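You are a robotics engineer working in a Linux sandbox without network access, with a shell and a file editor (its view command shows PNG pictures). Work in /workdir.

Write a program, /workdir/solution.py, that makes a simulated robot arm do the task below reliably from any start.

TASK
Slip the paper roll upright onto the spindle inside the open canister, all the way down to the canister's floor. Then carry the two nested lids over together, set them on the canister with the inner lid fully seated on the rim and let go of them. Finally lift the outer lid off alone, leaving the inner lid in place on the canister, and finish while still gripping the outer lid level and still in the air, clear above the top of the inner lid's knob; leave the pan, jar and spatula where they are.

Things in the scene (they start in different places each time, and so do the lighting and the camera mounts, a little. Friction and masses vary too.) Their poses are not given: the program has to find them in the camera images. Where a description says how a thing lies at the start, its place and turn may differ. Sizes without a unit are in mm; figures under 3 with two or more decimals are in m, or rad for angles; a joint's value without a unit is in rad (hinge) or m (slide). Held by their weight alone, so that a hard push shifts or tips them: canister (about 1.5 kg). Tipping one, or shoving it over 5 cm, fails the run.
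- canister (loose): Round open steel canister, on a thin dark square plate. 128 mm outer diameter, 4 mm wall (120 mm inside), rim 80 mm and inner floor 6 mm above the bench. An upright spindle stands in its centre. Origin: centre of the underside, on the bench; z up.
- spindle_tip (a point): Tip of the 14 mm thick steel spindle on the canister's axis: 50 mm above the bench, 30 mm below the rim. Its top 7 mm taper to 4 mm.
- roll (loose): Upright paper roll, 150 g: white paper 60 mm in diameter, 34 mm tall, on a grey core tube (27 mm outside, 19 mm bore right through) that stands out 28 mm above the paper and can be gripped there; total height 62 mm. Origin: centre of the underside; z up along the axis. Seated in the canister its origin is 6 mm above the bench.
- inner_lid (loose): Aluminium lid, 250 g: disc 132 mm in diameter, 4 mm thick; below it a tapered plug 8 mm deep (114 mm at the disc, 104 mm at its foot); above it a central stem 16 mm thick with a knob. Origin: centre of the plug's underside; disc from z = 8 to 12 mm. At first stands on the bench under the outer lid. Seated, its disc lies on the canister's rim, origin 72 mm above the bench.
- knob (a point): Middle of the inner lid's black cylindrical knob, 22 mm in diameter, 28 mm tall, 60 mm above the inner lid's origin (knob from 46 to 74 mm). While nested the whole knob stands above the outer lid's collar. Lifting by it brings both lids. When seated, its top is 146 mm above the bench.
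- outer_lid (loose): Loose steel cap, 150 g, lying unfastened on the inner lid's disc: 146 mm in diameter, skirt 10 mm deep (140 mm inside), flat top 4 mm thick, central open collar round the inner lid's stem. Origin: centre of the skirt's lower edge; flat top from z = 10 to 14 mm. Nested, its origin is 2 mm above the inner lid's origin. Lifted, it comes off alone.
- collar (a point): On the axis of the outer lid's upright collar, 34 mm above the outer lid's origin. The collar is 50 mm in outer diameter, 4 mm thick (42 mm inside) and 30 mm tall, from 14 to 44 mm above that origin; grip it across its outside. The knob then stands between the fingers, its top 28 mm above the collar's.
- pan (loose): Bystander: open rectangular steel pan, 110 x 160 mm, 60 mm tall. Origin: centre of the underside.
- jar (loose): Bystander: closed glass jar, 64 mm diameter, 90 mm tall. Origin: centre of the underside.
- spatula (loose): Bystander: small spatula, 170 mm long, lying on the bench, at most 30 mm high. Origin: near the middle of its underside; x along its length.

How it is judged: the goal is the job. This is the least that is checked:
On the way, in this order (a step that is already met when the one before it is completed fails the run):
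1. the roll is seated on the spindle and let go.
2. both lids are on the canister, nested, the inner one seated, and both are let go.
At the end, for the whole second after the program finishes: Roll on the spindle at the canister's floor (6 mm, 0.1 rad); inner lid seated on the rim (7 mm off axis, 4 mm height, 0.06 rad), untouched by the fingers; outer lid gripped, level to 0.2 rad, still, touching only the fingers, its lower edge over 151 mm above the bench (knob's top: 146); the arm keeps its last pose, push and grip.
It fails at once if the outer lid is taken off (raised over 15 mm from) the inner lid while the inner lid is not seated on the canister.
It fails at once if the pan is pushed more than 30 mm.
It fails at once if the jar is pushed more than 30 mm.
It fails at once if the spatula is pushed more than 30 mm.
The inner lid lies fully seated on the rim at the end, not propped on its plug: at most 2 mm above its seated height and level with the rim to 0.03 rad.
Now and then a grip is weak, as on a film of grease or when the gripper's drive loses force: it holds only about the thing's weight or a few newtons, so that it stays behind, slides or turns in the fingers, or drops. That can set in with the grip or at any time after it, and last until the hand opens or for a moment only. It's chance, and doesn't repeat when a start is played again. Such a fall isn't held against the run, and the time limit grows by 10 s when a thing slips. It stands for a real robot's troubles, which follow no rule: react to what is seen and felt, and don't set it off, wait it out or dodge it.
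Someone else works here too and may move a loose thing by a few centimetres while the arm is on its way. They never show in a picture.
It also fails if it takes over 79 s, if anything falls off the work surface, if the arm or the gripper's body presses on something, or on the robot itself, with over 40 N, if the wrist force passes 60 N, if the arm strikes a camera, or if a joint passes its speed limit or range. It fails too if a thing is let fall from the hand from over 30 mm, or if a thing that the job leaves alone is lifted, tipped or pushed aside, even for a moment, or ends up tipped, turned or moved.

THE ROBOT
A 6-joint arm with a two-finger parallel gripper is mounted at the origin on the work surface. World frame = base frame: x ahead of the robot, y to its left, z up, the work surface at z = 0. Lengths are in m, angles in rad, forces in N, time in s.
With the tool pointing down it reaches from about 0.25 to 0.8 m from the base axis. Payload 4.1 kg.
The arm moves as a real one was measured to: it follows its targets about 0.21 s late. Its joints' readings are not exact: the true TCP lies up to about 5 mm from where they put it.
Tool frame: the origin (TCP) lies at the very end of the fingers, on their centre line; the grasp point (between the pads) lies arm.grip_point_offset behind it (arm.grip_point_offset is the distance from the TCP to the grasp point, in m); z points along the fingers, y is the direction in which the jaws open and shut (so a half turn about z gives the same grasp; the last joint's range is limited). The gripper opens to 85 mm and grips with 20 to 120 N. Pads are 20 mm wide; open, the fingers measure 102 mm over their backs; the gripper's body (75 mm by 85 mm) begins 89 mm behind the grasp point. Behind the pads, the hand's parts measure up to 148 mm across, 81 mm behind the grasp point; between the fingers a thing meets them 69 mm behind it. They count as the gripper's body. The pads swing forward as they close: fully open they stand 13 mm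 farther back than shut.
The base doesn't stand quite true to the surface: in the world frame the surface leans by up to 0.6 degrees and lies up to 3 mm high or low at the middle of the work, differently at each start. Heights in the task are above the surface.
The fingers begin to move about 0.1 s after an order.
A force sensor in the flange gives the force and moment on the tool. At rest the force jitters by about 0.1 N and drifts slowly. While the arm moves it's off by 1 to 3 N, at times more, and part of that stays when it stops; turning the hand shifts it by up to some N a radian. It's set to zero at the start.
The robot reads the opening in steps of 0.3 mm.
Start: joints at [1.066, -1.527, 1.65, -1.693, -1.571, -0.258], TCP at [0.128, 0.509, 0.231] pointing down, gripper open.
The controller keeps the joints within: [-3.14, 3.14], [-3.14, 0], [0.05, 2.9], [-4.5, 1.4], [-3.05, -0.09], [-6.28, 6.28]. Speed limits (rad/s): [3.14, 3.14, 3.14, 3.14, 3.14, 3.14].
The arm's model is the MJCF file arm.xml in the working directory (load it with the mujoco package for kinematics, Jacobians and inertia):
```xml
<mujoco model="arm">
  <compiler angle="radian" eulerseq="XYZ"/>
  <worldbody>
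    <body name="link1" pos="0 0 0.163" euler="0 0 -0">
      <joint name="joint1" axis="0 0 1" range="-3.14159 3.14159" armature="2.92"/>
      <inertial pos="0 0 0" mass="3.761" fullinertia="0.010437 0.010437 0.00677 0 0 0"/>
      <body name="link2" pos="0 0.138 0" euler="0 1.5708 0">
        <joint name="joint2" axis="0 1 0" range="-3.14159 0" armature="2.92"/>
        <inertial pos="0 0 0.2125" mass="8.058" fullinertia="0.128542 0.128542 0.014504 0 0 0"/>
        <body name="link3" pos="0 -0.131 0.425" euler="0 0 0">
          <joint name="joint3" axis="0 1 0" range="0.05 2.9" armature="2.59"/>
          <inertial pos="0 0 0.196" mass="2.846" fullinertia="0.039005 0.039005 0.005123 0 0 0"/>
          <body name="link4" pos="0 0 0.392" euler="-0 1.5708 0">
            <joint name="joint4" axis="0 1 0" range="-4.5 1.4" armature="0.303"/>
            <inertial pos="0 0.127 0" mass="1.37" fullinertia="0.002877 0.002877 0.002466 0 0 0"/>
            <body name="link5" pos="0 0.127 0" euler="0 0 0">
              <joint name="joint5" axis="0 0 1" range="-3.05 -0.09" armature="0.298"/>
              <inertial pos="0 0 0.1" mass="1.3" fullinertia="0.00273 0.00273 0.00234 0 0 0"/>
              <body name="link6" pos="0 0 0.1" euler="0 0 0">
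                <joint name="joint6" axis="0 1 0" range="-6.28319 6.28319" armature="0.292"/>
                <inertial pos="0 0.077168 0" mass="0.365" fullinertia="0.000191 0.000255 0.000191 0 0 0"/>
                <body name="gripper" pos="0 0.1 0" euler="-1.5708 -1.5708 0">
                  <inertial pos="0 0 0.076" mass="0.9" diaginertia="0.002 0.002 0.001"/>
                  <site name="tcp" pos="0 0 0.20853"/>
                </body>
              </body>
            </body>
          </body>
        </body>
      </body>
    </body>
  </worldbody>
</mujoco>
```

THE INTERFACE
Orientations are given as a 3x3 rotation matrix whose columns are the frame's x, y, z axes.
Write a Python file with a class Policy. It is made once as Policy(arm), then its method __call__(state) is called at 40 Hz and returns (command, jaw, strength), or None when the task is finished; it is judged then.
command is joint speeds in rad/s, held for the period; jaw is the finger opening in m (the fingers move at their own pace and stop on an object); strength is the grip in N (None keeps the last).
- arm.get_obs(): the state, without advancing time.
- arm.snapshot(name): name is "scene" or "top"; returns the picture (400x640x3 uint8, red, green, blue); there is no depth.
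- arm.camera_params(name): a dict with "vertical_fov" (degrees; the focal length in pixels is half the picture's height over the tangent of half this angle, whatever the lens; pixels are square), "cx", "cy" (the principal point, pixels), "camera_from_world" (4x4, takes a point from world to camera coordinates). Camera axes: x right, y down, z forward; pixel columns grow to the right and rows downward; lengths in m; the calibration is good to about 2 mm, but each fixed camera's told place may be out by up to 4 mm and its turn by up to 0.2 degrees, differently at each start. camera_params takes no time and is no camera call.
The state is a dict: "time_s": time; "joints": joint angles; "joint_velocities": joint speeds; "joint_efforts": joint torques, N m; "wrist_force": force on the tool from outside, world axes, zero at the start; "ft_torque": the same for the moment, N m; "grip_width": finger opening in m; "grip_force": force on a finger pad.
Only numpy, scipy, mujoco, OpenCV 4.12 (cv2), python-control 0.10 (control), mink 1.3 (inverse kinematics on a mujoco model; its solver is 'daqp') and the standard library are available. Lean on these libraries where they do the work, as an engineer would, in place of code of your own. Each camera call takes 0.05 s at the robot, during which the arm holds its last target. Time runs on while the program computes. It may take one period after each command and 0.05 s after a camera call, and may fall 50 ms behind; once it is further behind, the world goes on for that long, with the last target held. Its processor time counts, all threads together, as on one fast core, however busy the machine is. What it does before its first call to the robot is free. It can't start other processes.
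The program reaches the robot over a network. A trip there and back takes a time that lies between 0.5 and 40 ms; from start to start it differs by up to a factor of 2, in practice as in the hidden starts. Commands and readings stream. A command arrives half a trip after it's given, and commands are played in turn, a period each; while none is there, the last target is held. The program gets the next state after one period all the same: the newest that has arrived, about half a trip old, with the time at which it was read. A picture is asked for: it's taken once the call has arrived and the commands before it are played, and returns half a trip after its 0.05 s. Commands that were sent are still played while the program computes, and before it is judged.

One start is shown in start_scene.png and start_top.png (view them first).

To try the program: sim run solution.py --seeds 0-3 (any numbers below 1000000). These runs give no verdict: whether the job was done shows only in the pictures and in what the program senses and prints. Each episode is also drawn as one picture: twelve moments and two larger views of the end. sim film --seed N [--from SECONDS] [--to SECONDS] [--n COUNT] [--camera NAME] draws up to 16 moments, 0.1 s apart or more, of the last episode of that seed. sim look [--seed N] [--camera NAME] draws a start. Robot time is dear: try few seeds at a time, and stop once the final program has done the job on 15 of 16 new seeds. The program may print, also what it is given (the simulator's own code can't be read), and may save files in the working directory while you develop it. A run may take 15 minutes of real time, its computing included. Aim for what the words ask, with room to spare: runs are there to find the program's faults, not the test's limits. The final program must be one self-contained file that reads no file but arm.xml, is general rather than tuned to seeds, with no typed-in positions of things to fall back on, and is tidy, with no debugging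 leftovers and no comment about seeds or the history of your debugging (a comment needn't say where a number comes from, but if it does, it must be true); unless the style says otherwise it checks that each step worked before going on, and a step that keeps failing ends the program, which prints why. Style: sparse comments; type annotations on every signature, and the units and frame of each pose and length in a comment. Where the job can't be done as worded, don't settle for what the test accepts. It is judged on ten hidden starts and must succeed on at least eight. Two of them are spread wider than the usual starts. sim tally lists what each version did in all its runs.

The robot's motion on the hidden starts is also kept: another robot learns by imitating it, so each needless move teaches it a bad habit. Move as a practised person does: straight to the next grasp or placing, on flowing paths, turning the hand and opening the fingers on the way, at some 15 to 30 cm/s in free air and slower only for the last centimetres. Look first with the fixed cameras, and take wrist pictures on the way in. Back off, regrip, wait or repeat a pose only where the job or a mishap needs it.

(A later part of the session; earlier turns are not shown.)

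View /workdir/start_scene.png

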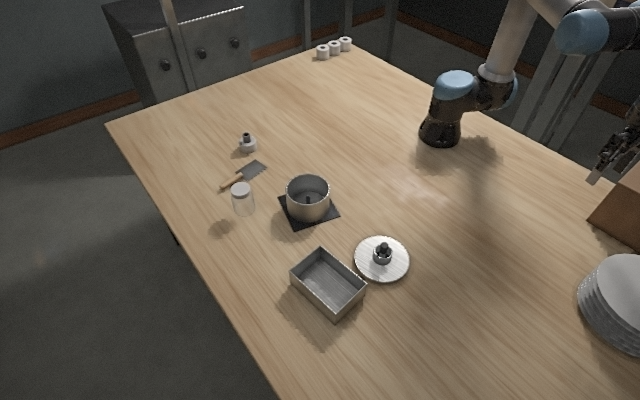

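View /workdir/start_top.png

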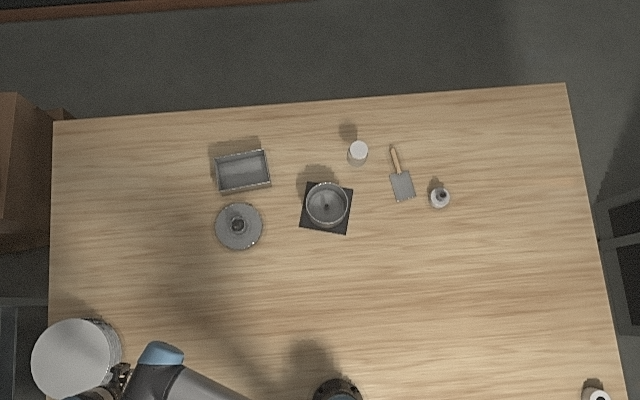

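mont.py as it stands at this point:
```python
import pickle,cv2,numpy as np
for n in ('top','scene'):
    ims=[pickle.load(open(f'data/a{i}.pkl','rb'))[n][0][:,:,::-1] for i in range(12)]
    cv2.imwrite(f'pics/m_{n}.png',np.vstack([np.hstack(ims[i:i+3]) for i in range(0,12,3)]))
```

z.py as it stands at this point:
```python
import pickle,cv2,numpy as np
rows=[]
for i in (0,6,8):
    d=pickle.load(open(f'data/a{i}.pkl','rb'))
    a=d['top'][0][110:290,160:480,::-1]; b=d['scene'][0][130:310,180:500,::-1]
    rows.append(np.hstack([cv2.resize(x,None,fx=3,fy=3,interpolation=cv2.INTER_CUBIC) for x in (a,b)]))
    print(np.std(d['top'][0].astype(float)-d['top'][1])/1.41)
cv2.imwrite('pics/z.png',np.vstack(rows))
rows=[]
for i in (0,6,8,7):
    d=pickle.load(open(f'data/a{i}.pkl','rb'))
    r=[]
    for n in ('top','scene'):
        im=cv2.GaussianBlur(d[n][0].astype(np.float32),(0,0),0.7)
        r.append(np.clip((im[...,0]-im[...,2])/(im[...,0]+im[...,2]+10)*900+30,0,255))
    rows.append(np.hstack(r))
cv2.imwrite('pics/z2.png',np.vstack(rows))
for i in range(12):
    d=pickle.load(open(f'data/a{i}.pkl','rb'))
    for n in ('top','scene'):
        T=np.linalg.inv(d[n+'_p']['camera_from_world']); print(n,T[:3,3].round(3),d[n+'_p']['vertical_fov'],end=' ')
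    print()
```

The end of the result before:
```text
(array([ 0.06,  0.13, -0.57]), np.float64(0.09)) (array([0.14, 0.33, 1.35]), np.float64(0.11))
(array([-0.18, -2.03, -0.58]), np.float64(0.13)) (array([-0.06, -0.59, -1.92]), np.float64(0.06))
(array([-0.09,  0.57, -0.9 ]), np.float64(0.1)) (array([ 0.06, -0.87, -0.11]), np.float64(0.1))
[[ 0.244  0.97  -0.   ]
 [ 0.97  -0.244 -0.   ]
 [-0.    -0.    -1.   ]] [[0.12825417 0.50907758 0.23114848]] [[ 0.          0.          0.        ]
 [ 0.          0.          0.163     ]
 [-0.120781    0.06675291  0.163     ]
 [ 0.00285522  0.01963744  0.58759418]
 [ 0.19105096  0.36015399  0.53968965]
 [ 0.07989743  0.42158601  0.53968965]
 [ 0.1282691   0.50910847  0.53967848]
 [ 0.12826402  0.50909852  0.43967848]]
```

```bash
cd /workdir; cat > vis.py <<'E'
from __future__ import annotations

from dataclasses import dataclass
from typing import Any, Callable, Generator

import cv2
import mujoco
import numpy as np

Vec = np.ndarray
cv2.setNumThreads(1)

# Lengths in m. Positions are in the world frame; a thing's own heights are above its origin.
UP = np.array([0.0, 0.0, 1.0])
PLATE_HALF = 0.073
PLATE_TOP = 0.002


def grid(half: float, step: float) -> Vec:
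    """Level offsets (n, 3) in m that fill a square."""
    n = round(half / step)
    x, y = np.mgrid[-n:n + 1, -n:n + 1] * step
    return np.column_stack([x.ravel(), y.ravel(), np.zeros(x.size)])


class View:
    """One picture, its camera, and the parts of the arm that block the camera's sight."""

    def __init__(self, image: Vec, params: dict[str, Any], blockers: Vec) -> None:
        self.blockers = blockers  # spheres (n, 4): world centre and radius, m
        pose = np.asarray(params["camera_from_world"])
        focal = image.shape[0] / 2 / np.tan(np.radians(params["vertical_fov"]) / 2)
        lens = np.array([[focal, 0, params["cx"]], [0, focal, params["cy"]], [0, 0, 1]])
        self.matrix = lens @ pose[:3]
        self.eye = -pose[:3, :3].T @ pose[:3, 3]  # world, m
        rgb = cv2.GaussianBlur(image.astype(np.float32), (0, 0), 0.7)
        light = cv2.cvtColor(rgb, cv2.COLOR_RGB2GRAY)
        warmth = rgb[..., 0] - rgb[..., 2]
        self.tint = warmth / (rgb[..., 0] + rgb[..., 2] + 10)
        middle = np.s_[130:330:4, 200:480:4]
        self.bench_tint = float(np.median(self.tint[middle]))
        maps = (light / np.median(light[middle]), warmth / np.median(warmth[middle]))
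        self.slopes = cv2.merge([cv2.Sobel(m, cv2.CV_32F, dx, 1 - dx, scale=0.125)
                                 for m in maps for dx in (1, 0)])

    def project(self, points: Vec) -> Vec:
        """World points (..., 3) in m to pixels (..., 2)."""
        h = points @ self.matrix[:, :3].T + self.matrix[:, 3]
        return h[..., :2] / h[..., 2:]

    def sees(self, points: Vec) -> Vec:
        """Which world points (n, 3), in m, the arm does not hide."""
        rays = points - self.eye
        reach = np.linalg.norm(rays, axis=1, keepdims=True)
        centres = self.blockers[:, :3] - self.eye
        along = (rays / reach) @ centres.T
        miss = (centres ** 2).sum(1) - along ** 2
        return ~((miss < self.blockers[:, 3] ** 2) & (along < reach)).any(1)


@dataclass
class Outline:
    """Edge points of a thing, in m from its origin along the world axes."""
    points: Vec
    outward: Vec
    weights: Vec  # per point: darker inside, any brightness step, greyer inside

    def __add__(self, other: Outline) -> Outline:
        return Outline(np.vstack([self.points, other.points]), np.vstack([self.outward, other.outward]),
                       np.vstack([self.weights, other.weights]))

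    def only(self, keep: Vec) -> Outline:
        return Outline(self.points[keep], self.outward[keep], self.weights[keep])

    def behind(self, eye: Vec, radius: float, low: float, high: float) -> Outline:
        """Drops the points hidden by an upright cylinder on the axis; m from the origin."""
        rays = eye - self.points
        ends = [np.maximum((z - self.points[:, 2]) / rays[:, 2], 0) for z in (low, high)]
        nearest = -(self.points[:, :2] * rays[:, :2]).sum(1) / (rays[:, :2] ** 2).sum(1)
        closest = self.points[:, :2] + np.clip(nearest, *ends)[:, None] * rays[:, :2]
        return self.only((np.linalg.norm(closest, axis=1) > radius) | (self.points[:, 2] >= high))


def ring(radius: float, height: float, count: int, weights: tuple[float, ...]) -> Outline:
    turn = (np.arange(count) + 0.5) * 2 * np.pi / count
    outward = np.column_stack([np.cos(turn), np.sin(turn), np.zeros(count)])
    return Outline(radius * outward + height * UP, outward, np.tile(weights, (count, 1)))


def cylinder(eye: Vec, radius: float, low: float, high: float, count: int,
             weights: tuple[float, ...]) -> Outline:
    """Silhouette of an upright cylinder seen from eye; m from the origin."""
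    ends = ring(radius, high, count, weights)
    ends.points[ends.outward @ eye > 0, 2] = low
    level = np.linalg.norm(eye[:2])
    n = int((high - low) * level / np.linalg.norm(eye) * count / (2 * np.pi * radius))
    heights = low + (high - low) * (np.arange(n) + 0.5) / max(n, 1)
    outward = np.repeat([np.cross(eye, UP), np.cross(UP, eye)], n, axis=0) / level
    return ends + Outline(radius * outward + np.tile(heights, 2)[:, None] * UP, outward,
                          np.tile(weights, (2 * n, 1)))


# Each shape takes the camera's place (m from the thing's origin) and the thing's turn (rad).
Shape = Callable[[Vec, float], Outline]


def roll_shape(eye: Vec, turn: float) -> Outline:
    paper = cylinder(eye, 0.030, 0.0, 0.034, 40, (0, 0.3, 1)).behind(eye, 0.015, 0.034, 0.063)
    return paper + cylinder(eye, 0.0135, 0.034, 0.062, 20, (1, 0, 0))


def lids_shape(eye: Vec, turn: float) -> Outline:
    cap = ring(0.073, 0.016, 72, (0, 0.4, 1)).behind(eye, 0.014, 0.046, 0.076)
    collar = ring(0.025, 0.046, 16, (0, 0.3, 0)).behind(eye, 0.013, 0.046, 0.076)
    return cap + collar + cylinder(eye, 0.011, 0.048, 0.074, 12, (1, 0, 0))


def canister_shape(eye: Vec, turn: float) -> Outline:
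    angles = np.repeat(turn + np.arange(4) * np.pi / 2, 18)
    outward = np.column_stack([np.cos(angles), np.sin(angles), np.zeros(angles.size)])
    along = np.tile(np.linspace(-0.93, 0.93, 18), 4)[:, None] * np.cross(UP, outward)
    plate = Outline(PLATE_HALF * (outward + along) + PLATE_TOP * UP, outward,
                    np.tile((1.0, 0, 0.3), (angles.size, 1)))
    return plate.behind(eye, 0.068, 0.0, 0.082) + ring(0.0595, 0.080, 48, (0.7, 0, 0))


def match(view: View, outline: Outline, origin: Vec, offsets: Vec) -> tuple[Vec, float]:
    """Edge evidence for the outline at origin + each offset (world, m), and the weight in sight."""
    outline = outline.only(view.sees(outline.points + origin))
    if not len(outline.points):
        return np.zeros(len(offsets)), 0.0
    points = outline.points + origin
    pixels = view.project(points)
    rays = points - view.eye
    upright = np.abs((outline.outward * rays).sum(1)) < 1e-9
    tangent = np.where(upright[:, None], UP, np.cross(UP, outline.outward))
    side = np.abs(outline.outward @ (view.eye - origin)) < 1e-9
    tangent[side] = UP
    along = view.project(points + 1e-3 * tangent) - pixels
    normal = along[:, ::-1] * (1, -1) / np.linalg.norm(along, axis=1, keepdims=True)
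    normal *= np.sign((normal * (view.project(points + 1e-3 * outline.outward) - pixels)).sum(1))[:, None]
    nx, ny = normal.T.astype(np.float32)
    base = (points @ view.matrix[:, :3].T + view.matrix[:, 3]).astype(np.float32)
    shift = (offsets @ view.matrix[:, :3].T).astype(np.float32)
    u, v, w = (shift[:, k, None] + base[:, k] for k in range(3))
    slopes = cv2.remap(view.slopes, u / w, v / w, cv2.INTER_LINEAR)
    light = slopes[..., 0] * nx + slopes[..., 1] * ny
    warmth = slopes[..., 2] * nx + slopes[..., 3] * ny
    light /= np.abs(light) + 0.08
    warmth /= np.abs(warmth) + 0.2
    dark, step, grey = outline.weights.T.astype(np.float32)
    return light @ dark + np.abs(light) @ step + warmth @ grey, float(outline.weights.sum())


@dataclass
class Fit:
    origin: Vec  # world, m
    turn: float  # rad about z
    score: float  # mean edge evidence, at most 1


def fit(views: list[View], shape: Shape, guess: Vec, reach: float, turns: Vec) -> Fit:
    """Best level placing of a shape within reach (m) of guess (world, m), trying turns (rad)."""
    best = Fit(guess, 0.0, -1.0)
    for half, step in ((reach, 0.003), (0.003, 0.001), (0.001, 0.00033)):
        centre, offsets, best = best.origin, grid(half, step), Fit(guess, 0.0, -1.0)
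        for turn in turns:
            found = [match(v, shape(v.eye - centre, turn), centre, offsets) for v in views]
            scores = sum(f[0] for f in found) / (sum(f[1] for f in found) + 5.0)
            i = int(np.argmax(scores))
            if scores[i] > best.score:
                best = Fit(centre + offsets[i], float(turn), float(scores[i]))
        if len(turns) > 1:
            turns = best.turn + (turns[1] - turns[0]) * np.array([-0.4, 0.0, 0.4])
    return best


def grey_patches(view: View) -> list[tuple[Vec, float]]:
    """Centre (world, m) and inner radius (m) of each patch within reach that isn't bare bench."""
    cell = 0.004
    x, y = np.meshgrid(np.arange(0.1, 0.95, cell), np.arange(-0.7, 0.7, cell), indexing="ij")
    pixels = view.project(np.dstack([x, y, np.full_like(x, 0.025)])).astype(np.float32)
    tint = cv2.remap(view.tint, pixels, None, cv2.INTER_LINEAR, borderValue=1.0)
    grey = cv2.morphologyEx((tint < 0.6 * view.bench_tint).astype(np.uint8), cv2.MORPH_CLOSE, np.ones((3, 3)))
    depth = cv2.GaussianBlur(cv2.distanceTransform(grey, cv2.DIST_L2, 5), (0, 0), 1.0) * cell
    peaks = (depth >= cv2.dilate(depth, np.ones((13, 13)))) & (depth > 0.012)
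    peaks &= (np.hypot(x, y) > 0.22) & (np.hypot(x, y) < 0.85)
    return [(np.array([a, b, 0.0]), float(r)) for a, b, r in zip(x[peaks], y[peaks], depth[peaks])]
E
cat > t1.py <<'E'
import pickle,time,vis
from vis import *
np.set_printoptions(precision=1,suppress=True,linewidth=200)
NB=np.zeros((0,4))
rows=[]
for i in range(12):
    d=pickle.load(open(f'data/a{i}.pkl','rb'))
    t=time.process_time()
    V=[View(d[n][0],d[n+'_p'],NB) for n in ('top','scene')]
    P=grey_patches(V[0]);row=[]
    print('seed',i,len(P))
    for nm,sh,turns in (('roll',roll_shape,[0]),('lids',lids_shape,[0]),('can',canister_shape,np.arange(12)*np.pi/24)):
        F=sorted([fit(V,sh,p,0.021,turns) for p,r in P if (r<0.045)==(nm=='roll')],key=lambda f:-f.score)
        f=F[0]; tt=turns if len(turns)==1 else f.turn+np.array([-.02,0,.02])
        a,b=[fit([v],sh,f.origin,0.012,tt) for v in V]
        print(f'  {nm:5}',f.origin[:2]*1e3,[round(g.score,2) for g in F[:3]],'top %.2f scene %.2f'%(a.score,b.score),(b.origin-a.origin)[:2]*1e3)
        for v,g,n in zip(V,(a,b),('top','scene')):
            c=v.project(g.origin+.03*UP).astype(int);im=cv2.resize(d[n][0][c[1]-40:c[1]+40,c[0]-40:c[0]+40,::-1],None,fx=4,fy=4,interpolation=cv2.INTER_CUBIC)
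            for p in v.project(sh(v.eye-g.origin,g.turn).points+g.origin): cv2.circle(im,tuple(((p-c+40.5)*4-.5).round().astype(int)),1,(0,0,255),-1)
            row.append(im)
    rows.append(np.hstack(row))
cv2.imwrite('pics/z.png',np.vstack([rows[i] for i in (0,4,6,8,9)]))
E
python t1.py
```

View /workdir/pics/z.png

```text
seed 0 8
  roll  [465.3 416.3] [0.41, 0.22, 0.17] top 0.42 scene 0.40 [-3.  -1.3]
  lids  [ 521.7 -289.3] [0.46, 0.21, 0.17] top 0.44 scene 0.45 [1.3 2. ]
  can   [529.  -11.7] [0.55, 0.19, 0.18] top 0.53 scene 0.57 [-1.  -2.3]
seed 1 9
  roll  [500.3 344. ] [0.4, 0.22, 0.15] top 0.45 scene 0.43 [ 9. -2.]
  lids  [ 481.  -200.7] [0.41, 0.21, 0.2] top 0.38 scene 0.45 [ 6.  -1.7]
  can   [558.   49.3] [0.5, 0.21, 0.2] top 0.58 scene 0.59 [ 7.7 -1.7]
seed 2 9
  roll  [474.  277.3] [0.44, 0.16, 0.14] top 0.43 scene 0.44 [-4.7  2.3]
  lids  [ 570.3 -231. ] [0.42, 0.21, 0.18] top 0.39 scene 0.46 [-0.3  8.3]
  can   [548.7  63.3] [0.54, 0.19, 0.19] top 0.52 scene 0.61 [-4.   2.3]
seed 3 11
  roll  [522.7 201. ] [0.46, 0.18, 0.18] top 0.49 scene 0.46 [4.  5.7]
  lids  [ 475.  -356.7] [0.41, 0.21, 0.18] top 0.39 scene 0.46 [ 6.3 11.7]
  can   [546.3  10.3] [0.46, 0.21, 0.16] top 0.43 scene 0.60 [3.7 5.7]
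seed 4 9
  roll  [605.7 286.7] [0.46, 0.21, 0.17] top 0.48 scene 0.44 [-3.  -0.3]
  lids  [ 467.3 -365.3] [0.42, 0.2, 0.18] top 0.41 scene 0.44 [-4.3 -6.3]
  can   [656.3 -73. ] [0.48, 0.21, 0.15] top 0.48 scene 0.53 [-2.7 -4. ]
seed 5 9
  roll  [ 374.7 -223. ] [0.45, 0.2, 0.16] top 0.47 scene 0.45 [ 5.7 -2. ]
  lids  [329.7 375.7] [0.44, 0.19, 0.17] top 0.44 scene 0.48 [-5.  -5.7]
  can   [652.  -27.3] [0.51, 0.22, 0.17] top 0.46 scene 0.58 [ 3.3 -1.3]
seed 6 8
  roll  [ 529.7 -163. ] [0.4, 0.19, 0.17] top 0.40 scene 0.38 [ 1.3 -3.3]
  lids  [576.7 145. ] [0.44, 0.18, 0.15] top 0.37 scene 0.50 [-2.  -3.3]
  can   [649.3 -54. ] [0.53, 0.13, 0.11] top 0.51 scene 0.55 [ 0.7 -2. ]
seed 7 8
  roll  [424. 250.] [0.42, 0.2, 0.18] top 0.42 scene 0.41 [-1.7  1.7]
  lids  [ 521.3 -332. ] [0.42, 0.18, 0.16] top 0.41 scene 0.45 [-1.7  6.7]
  can   [651.7  48.3] [0.55, 0.22, 0.16] top 0.53 scene 0.58 [-2.3  2. ]
seed 8 8
  roll  [ 496.7 -244.7] [0.44, 0.23, 0.17] top 0.45 scene 0.45 [6.7 0. ]
  lids  [423.7 340. ] [0.45, 0.19, 0.17] top 0.39 scene 0.54 [ 5.3 -0.7]
  can   [426.  165.3] [0.4, 0.14, 0.1] top 0.52 scene 0.44 [5.7 2.3]
seed 9 9
  roll  [ 385.  -333.3] [0.45, 0.19, 0.17] top 0.43 scene 0.45 [-3.3  0. ]
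  lids  [443.3 350.3] [0.44, 0.2, 0.19] top 0.42 scene 0.49 [-8.3 -2.7]
  can   [691.7  40.3] [0.57, 0.2, 0.2] top 0.56 scene 0.60 [-3.3  1.7]
seed 10 7
  roll  [ 664.  -262.7] [0.21, 0.17] top 0.22 scene 0.19 [-9.   3.3]
  lids  [ 529.3 -355. ] [0.43, 0.19, 0.17] top 0.44 scene 0.44 [5.3 5.3]
  can   [565.    2.7] [0.51, 0.2, 0.15] top 0.51 scene 0.56 [4.7 0.7]
seed 11 8
  roll  [ 407.7 -329.7] [0.41, 0.18, 0.17] top 0.46 scene 0.46 [10.  -2.7]
  lids  [443.3 389.7] [0.45, 0.22, 0.18] top 0.41 scene 0.52 [ 9.3 -4. ]
  can   [502.7  98. ] [0.46, 0.17, 0.15] top 0.55 scene 0.61 [ 8.7 -1. ]
```

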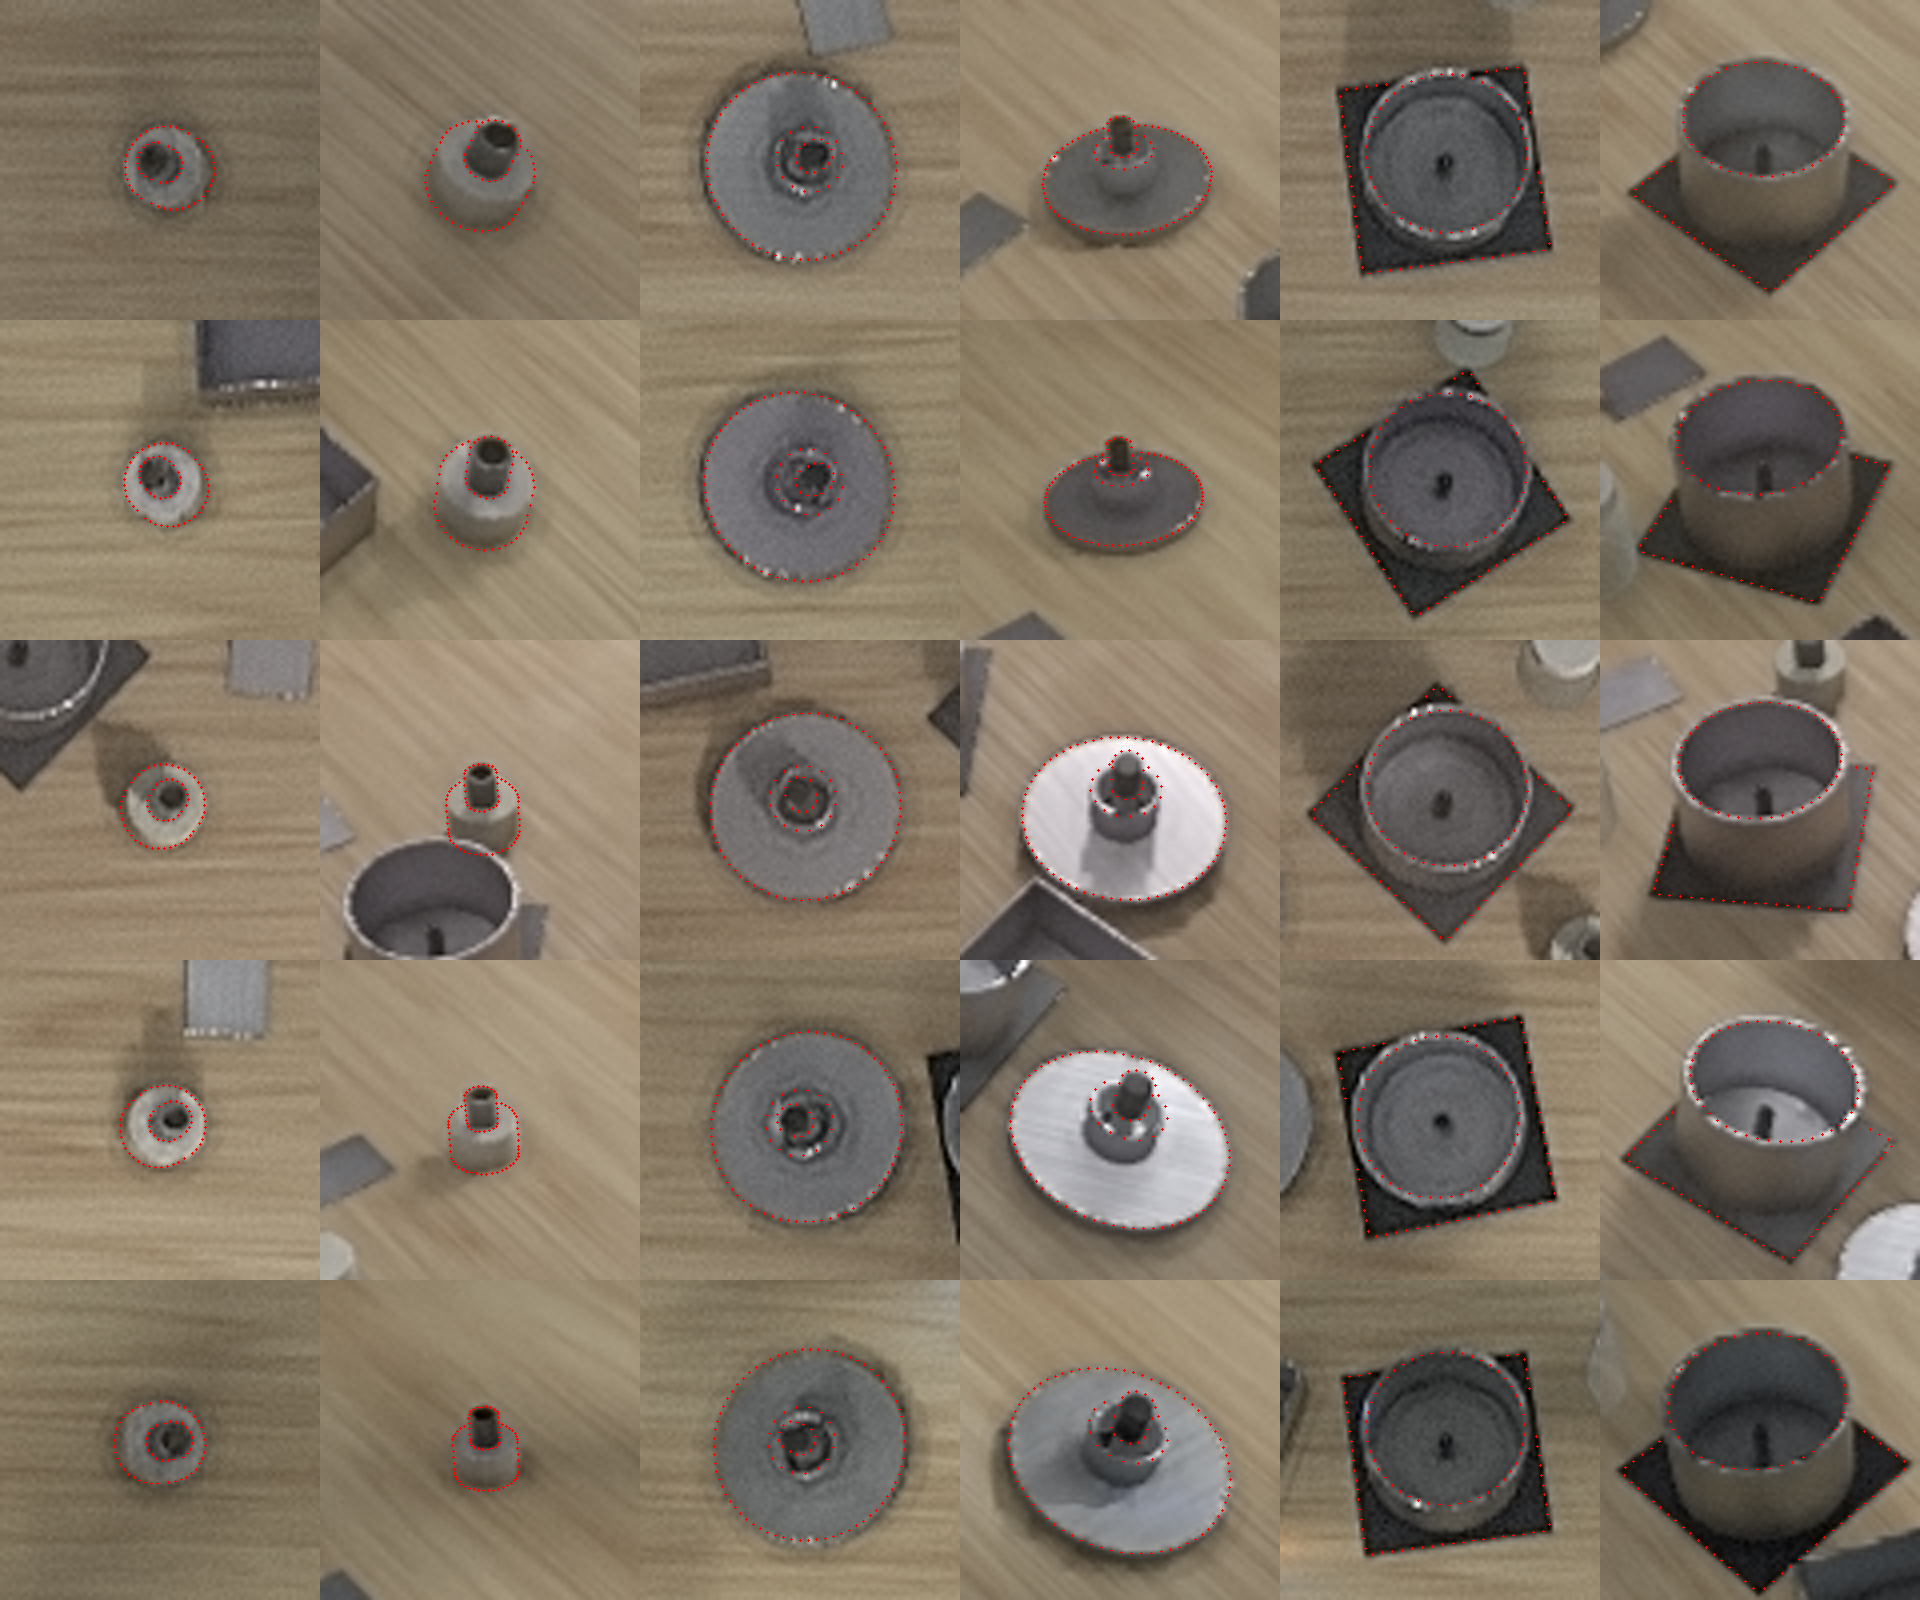

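```bash
cd /workdir; sed -i 's/PLATE_HALF = 0.073/PLATE_HALF = 0.074/; s/tint < 0.6 \*/tint < 0.72 */; s/^import mujoco/import mink\nimport mujoco/' vis.py
cat > ctl.py <<'E'


Steps = Generator[None, None, Any]
DT = 0.025
FAST, NEAR, TOUCH = 0.28, 0.07, 0.015
CARRY = 0.112


class Motion:
    def __init__(self, joints: Vec) -> None:
        self.model = mujoco.MjModel.from_xml_path("arm.xml")
        self.target = mink.Configuration(self.model, joints)
        self.measured = mink.Configuration(self.model, joints)
        self.task = mink.FrameTask("tcp", "site", position_cost=1.0, orientation_cost=0.5)
        self.limits = [mink.ConfigurationLimit(self.model),
                       mink.VelocityLimit(self.model, {f"joint{i}": 2.0 for i in range(1, 7)})]
        start = self.target.get_transform_frame_to_world("tcp", "site")
        axis = start.rotation().as_matrix()[:, 0]
        self.lead = np.append(start.translation(), np.arctan2(axis[1], axis[0]))
        self.window = np.hanning(24)[1:-1] ** 0.5
        self.window /= self.window.sum()
        self.trail = np.tile(self.lead, (len(self.window), 1))
        self.legs = []

    @property
    def pose(self): return self.window @ self.trail
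    @property
    def tcp(self): return self.measured.data.site_xpos[0].copy()
    @property
    def idle(self): return not self.legs and np.ptp(self.trail, axis=0).max() < 2e-4

    def go(self, point, speed, yaw=None):
        last = self.legs[-1][0] if self.legs else self.lead
        self.legs.append((np.append(point, last[3] if yaw is None else yaw), speed))

    def halt(self, point=None):
        self.lead = self.pose
        if point is not None: self.lead[:3] = point
        self.trail[:] = self.lead
        self.legs.clear()

    def nudge(self, delta):
        delta = np.append(delta, 0.0)
        self.lead += delta
        self.trail += delta
        self.legs = [(g + delta, s) for g, s in self.legs]

    def step(self):
        time = DT
        while self.legs and time > 0:
            goal, speed = self.legs[0]
            gap = goal - self.lead
            needed = max(np.linalg.norm(gap[:3]) / speed, abs(gap[3]) / 1.5)
            if needed <= time:
                self.legs.pop(0)
            self.lead = self.lead + gap * min(1.0, time / max(needed, 1e-9))
            time -= needed
        self.trail = np.vstack([self.trail[1:], self.lead])
        pose = self.pose
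        down = mink.SO3.from_z_radians(pose[3]) @ mink.SO3.from_x_radians(np.pi)
        self.task.set_target(mink.SE3.from_rotation_and_translation(down, pose[:3]))
        speeds = mink.solve_ik(self.target, [self.task], DT, "daqp", damping=1e-8, limits=self.limits)
        self.target.integrate_inplace(speeds, DT)
        return speeds


class Policy:
    def __init__(self, arm):
        self.arm = arm
        self.state = arm.get_obs()
        self.motion = Motion(self.state["joints"])
        self.jaw, self.strength = 0.085, 25.0
        self.steps = self.job()

    def __call__(self, state):
        self.state = state
        self.motion.measured.update(state["joints"])
        try:
            next(self.steps)
        except StopIteration:
            return None
        return self.motion.step(), self.jaw, self.strength

    def look(self, name):
        image = self.arm.snapshot(name)
        self.motion.measured.update(self.arm.get_obs()["joints"])
        return View(image, self.arm.camera_params(name), np.zeros((0, 4)))

    def until(self, f):
        while not f(): yield
    def wait(self, t):
        for _ in range(round(t / DT)): yield

    def travel(self, goal, yaw, height, speed=FAST):
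        m = self.motion
        m.go(np.append(m.lead[:2], max(height, m.lead[2])), 0.2)
        m.go(np.append(goal[:2], height), FAST, yaw)

    def job(self):
        m = self.motion
        V = [self.look(n) for n in ("top", "scene")]
        P = grey_patches(V[0]); S={}; W={}
        for nm,sh,turns in (('roll',roll_shape,[0]),('lids',lids_shape,[0]),('can',canister_shape,np.arange(12)*np.pi/24)):
            f=max([fit(V[:1],sh,p,0.015,turns) for p,r in P if (r<0.045)==(nm=='roll')],key=lambda f:f.score)
            g=fit(V[1:],sh,f.origin,0.018,[f.turn]); S[nm]=g; W[nm]=f.origin+0.4*(g.origin-f.origin)
            print(nm,f,g)
        eye=V[1].eye
        for nm,sh,gz,seat,opening in (('roll',roll_shape,0.044,0.006,0.06),('lids',lids_shape,0.056,0.072,0.06)):
            d=eye-(W[nm]+W['can'])/2; yaw=np.arctan2(d[1],d[0])
            self.jaw=opening
            self.travel(W[nm],yaw,0.14)
            m.go(W[nm]+UP*(gz+0.035),0.18); m.go(W[nm]+UP*gz,NEAR)
            yield from self.until(lambda: m.pose[2]<gz+0.05)
            self.look('scene')
            yield from self.until(lambda: m.idle)
            self.jaw=0.0
            yield from self.until(lambda: self.state['grip_force']>10)
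            yield from self.wait(0.15)
            v=self.look('scene'); self.look('top')
            g=fit([v],sh,S[nm].origin,0.012,[0]); h=g.origin-S[nm].origin+W[nm]-m.tcp
            print('grasp',self.state['grip_width'],g,h)
            h[2]=-gz
            self.travel(W['can']-h,yaw,CARRY+gz)
            m.go(W['can']-h+UP*0.098,NEAR)
            yield from self.until(lambda: m.idle)
            yield from self.wait(0.3)
            v=self.look('scene'); self.look('top')
            c=fit([v],canister_shape,S['can'].origin,0.045,[S['can'].turn]); g=fit([v],sh,c.origin*0+m.tcp+h+S['can'].origin-W['can'],0.015,[0])
            print('hover',c,g,g.origin-c.origin)
            goal=m.tcp-(g.origin-c.origin)*(1,1,0); goal[2]=gz
            F0=self.state['wrist_force'].copy()
            m.go(goal+UP*0.092,NEAR)
            if nm=='roll': m.go(goal+UP*0.06,NEAR); m.go(goal+UP*0.02,0.025)
            m.go(goal+UP*(seat-0.01),TOUCH)
            yield from self.until(lambda: m.idle or (self.state['wrist_force']-F0)[2]>5)
            print('touch',m.tcp-goal,self.state['wrist_force']-F0)
            m.halt(m.tcp)
            yield from self.wait(0.4)
            self.jaw=0.05 if nm=='roll' else 0.075
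            yield from self.wait(0.5)
            self.look('scene')
        m.go(np.append(m.lead[:2],m.lead[2]-0.028),NEAR)
        yield from self.until(lambda: m.idle)
        self.look('scene')
        self.jaw=0
        yield from self.until(lambda: self.state['grip_force']>10)
        yield from self.wait(0.15)
        m.go(m.lead[:3]+UP*0.1,0.12)
        yield from self.until(lambda: m.idle)
        yield from self.wait(0.3)
        self.look('scene'); self.look('top')
E
cat > logw.py <<'E'


import pickle as _pk, time as _tm
np.set_printoptions(precision=4, suppress=True, linewidth=200)
_Base = Policy
class _Arm:
    def __init__(s, arm, pics): s._a = arm; s._p = pics; s.grip_point_offset = arm.grip_point_offset
    def get_obs(s): return s._a.get_obs()
    def camera_params(s, n): return s._a.camera_params(n)
    def snapshot(s, n):
        im = s._a.snapshot(n); s._p.append(dict(name=n, im=im, par=s._a.camera_params(n), obs=s._a.get_obs())); return im
class Policy(_Base):
    def __init__(s, arm):
        s._pics = []; s._log = []
        super().__init__(_Arm(arm, s._pics))
    def __call__(s, st):
        out = None
        try:
            out = super().__call__(st)
            s._log.append(dict(st, pose=s.motion.pose, tcp=s.motion.tcp, jaw=s.jaw))
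            return out
        finally:
            if out is None:
                _pk.dump((s._pics, s._log), open('data/r%d.pkl' % _tm.time_ns(), 'wb'))
E
cat > go.sh <<'E'
#!/bin/bash
# usage: go.sh source seeds...
src=$1; shift; cat $src logw.py > dev.py
for s in "$@"; do sim run dev.py --seeds $s; f=$(ls data/r1*.pkl 2>/dev/null | tail -1); [ -n "$f" ] && mv $f data/run_$s.pkl; done
E
chmod +x go.sh
cat > plot.py <<'E'
import pickle,sys,numpy as np,cv2
pics,L=pickle.load(open(f'data/run_{sys.argv[1]}.pkl','rb'))
t=np.array([l['time_s'] for l in L]);A=lambda k:np.array([l[k] for l in L])
a,b=(float(sys.argv[2]),float(sys.argv[3])) if len(sys.argv)>2 else (t[0],t[-1])
k=(t>=a)&(t<=b)
sp=np.r_[0,np.linalg.norm(np.diff(A('tcp'),axis=0),axis=1)/np.maximum(np.diff(t),1e-3)]
P=[('z',np.c_[A('pose')[:,2],A('tcp')[:,2]]*1e3),('speed',sp[:,None]*1e3),('pose-tcp',(A('pose')[:,:3]-A('tcp'))*1e3),('F',A('wrist_force')),('T',A('ft_torque')),('w,jaw,gf',np.c_[A('grip_width')*1e3,A('jaw')*1e3,A('grip_force')])]
W,H=1700,210;im=np.full((H*len(P),W,3),255,np.uint8);X=lambda v:(60+(v-a)/(b-a)*(W-70))
for i,(n,Y) in enumerate(P):
    Y=Y[k];lo,hi=Y.min(),Y.max()+1e-6;f=lambda y:i*H+H-15-(y-lo)/(hi-lo)*(H-30)
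    for g in np.linspace(lo,hi,5): cv2.line(im,(60,int(f(g))),(W,int(f(g))),(220,)*3);cv2.putText(im,'%.2f'%g,(0,int(f(g))),0,.4,(0,0,0))
    for g in np.arange(np.ceil(a),b,1 if b-a>6 else .5): cv2.line(im,(int(X(g)),i*H),(int(X(g)),i*H+H),(220,)*3);cv2.putText(im,'%g'%g,(int(X(g)),i*H+H-2),0,.4,(0,0,0))
    for j in range(Y.shape[1]): cv2.polylines(im,[np.c_[X(t[k]),f(Y[:,j])].astype(np.int32)],False,[(0,0,220),(0,150,0),(220,0,0)][j],1,cv2.LINE_AA)
    cv2.putText(im,n,(70,i*H+14),0,.5,(0,0,0))
cv2.imwrite('pics/plot.png',im)
E
cat vis.py ctl.py > v1.py; ./go.sh v1.py 0; python plot.py 0; ls pics
```

```text
seed 0: ran (24.67 s, 0.07 s of it while the program computed)
  peaks (forces smoothed over 0.04 s; joint_speed as a share of its limit): {'wrist_N': 18.65, 'joint_speed': 0.26}
  printed:
    roll Fit(origin=array([0.467 , 0.4173, 0.    ]), turn=0.0, score=0.41859954595565796) Fit(origin=array([0.464 , 0.4157, 0.    ]), turn=0.0, score=0.4000093340873718)
    lids Fit(origin=array([ 0.5213, -0.2897,  0.    ]), turn=0.0, score=0.4456250071525574) Fit(origin=array([ 0.5223, -0.2877,  0.    ]), turn=0.0, score=0.453469455242157)
    can Fit(origin=array([ 0.5293, -0.0113,  0.    ]), turn=0.1308996938995747, score=0.5513153672218323) Fit(origin=array([ 0.5277, -0.014 ,  0.    ]), turn=0.1308996938995747, score=0.5796425342559814)
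    grasp 0.025425 Fit(origin=array([0.4613, 0.42  , 0.    ]), turn=0.0, score=0.3534119725227356) [-0.0029  0.0043 -0.0444]
    hover Fit(origin=array([ 0.528 , -0.0137,  0.    ]), turn=0.1308996938995747, score=0.5447414517402649) Fit(origin=array([ 0.5299, -0.0189,  0.0979]), turn=0.0, score=0.24957136809825897) [ 0.0019 -0.0053  0.0979]
    touch [-0.0002 -0.0003  0.0044] [-3.3954 -3.8597  7.2397]
    grasp 0.019662 Fit(origin=array([ 0.522, -0.288,  0.   ]), turn=0.0, score=0.44471296668052673) [-0.0004 -0.0003 -0.0563]
    hover Fit(origin=array([ 0.53  , -0.0103,  0.    ]), turn=0.1308996938995747, score=0.4085530638694763) Fit(origin=array([ 0.5274, -0.013 ,  0.0977]), turn=0.0, score=0.43521201610565186) [-0.0026 -0.0026  0.0977]
    touch [-0.0001 -0.0005  0.0742] [-0.7619 -5.2527  6.6694]
seed 0 drawn, picture: /workdir/pics/film_13_0.png
1 run
film_13_0.png
look_1.png
m_scene.png
m_top.png
plot.png
z.png
z2.png
```

View /workdir/pics/film_13_0.png

View /workdir/pics/plot.png

```bash
cd /workdir; cat > crops.py <<'E'
import pickle,sys,numpy as np,cv2,mujoco
from vis import View
pics,L=pickle.load(open(f'data/run_{sys.argv[1]}.pkl','rb'))
m=mujoco.MjModel.from_xml_path('arm.xml');D=mujoco.MjData(m);T=[]
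for p in pics[2:]:
    D.qpos[:]=p['obs']['joints'];mujoco.mj_forward(m,D)
    c=View(p['im'],p['par'],None).project(D.site_xpos[0]-[0,0,.03]).astype(int)
    im=cv2.resize(cv2.getRectSubPix(p['im'][...,::-1].copy(),(120,120),(float(c[0]),float(c[1]))),None,fx=3,fy=3,interpolation=cv2.INTER_CUBIC)
    cv2.putText(im,'%.2f'%p['obs']['time_s'],(3,15),0,.5,(0,255,255));T.append(im)
while len(T)%5:T.append(T[0]*0)
cv2.imwrite('pics/z.png',np.vstack([np.hstack(T[i:i+5]) for i in range(0,len(T),5)]))
E
python crops.py 0
```

View /workdir/pics/z.png

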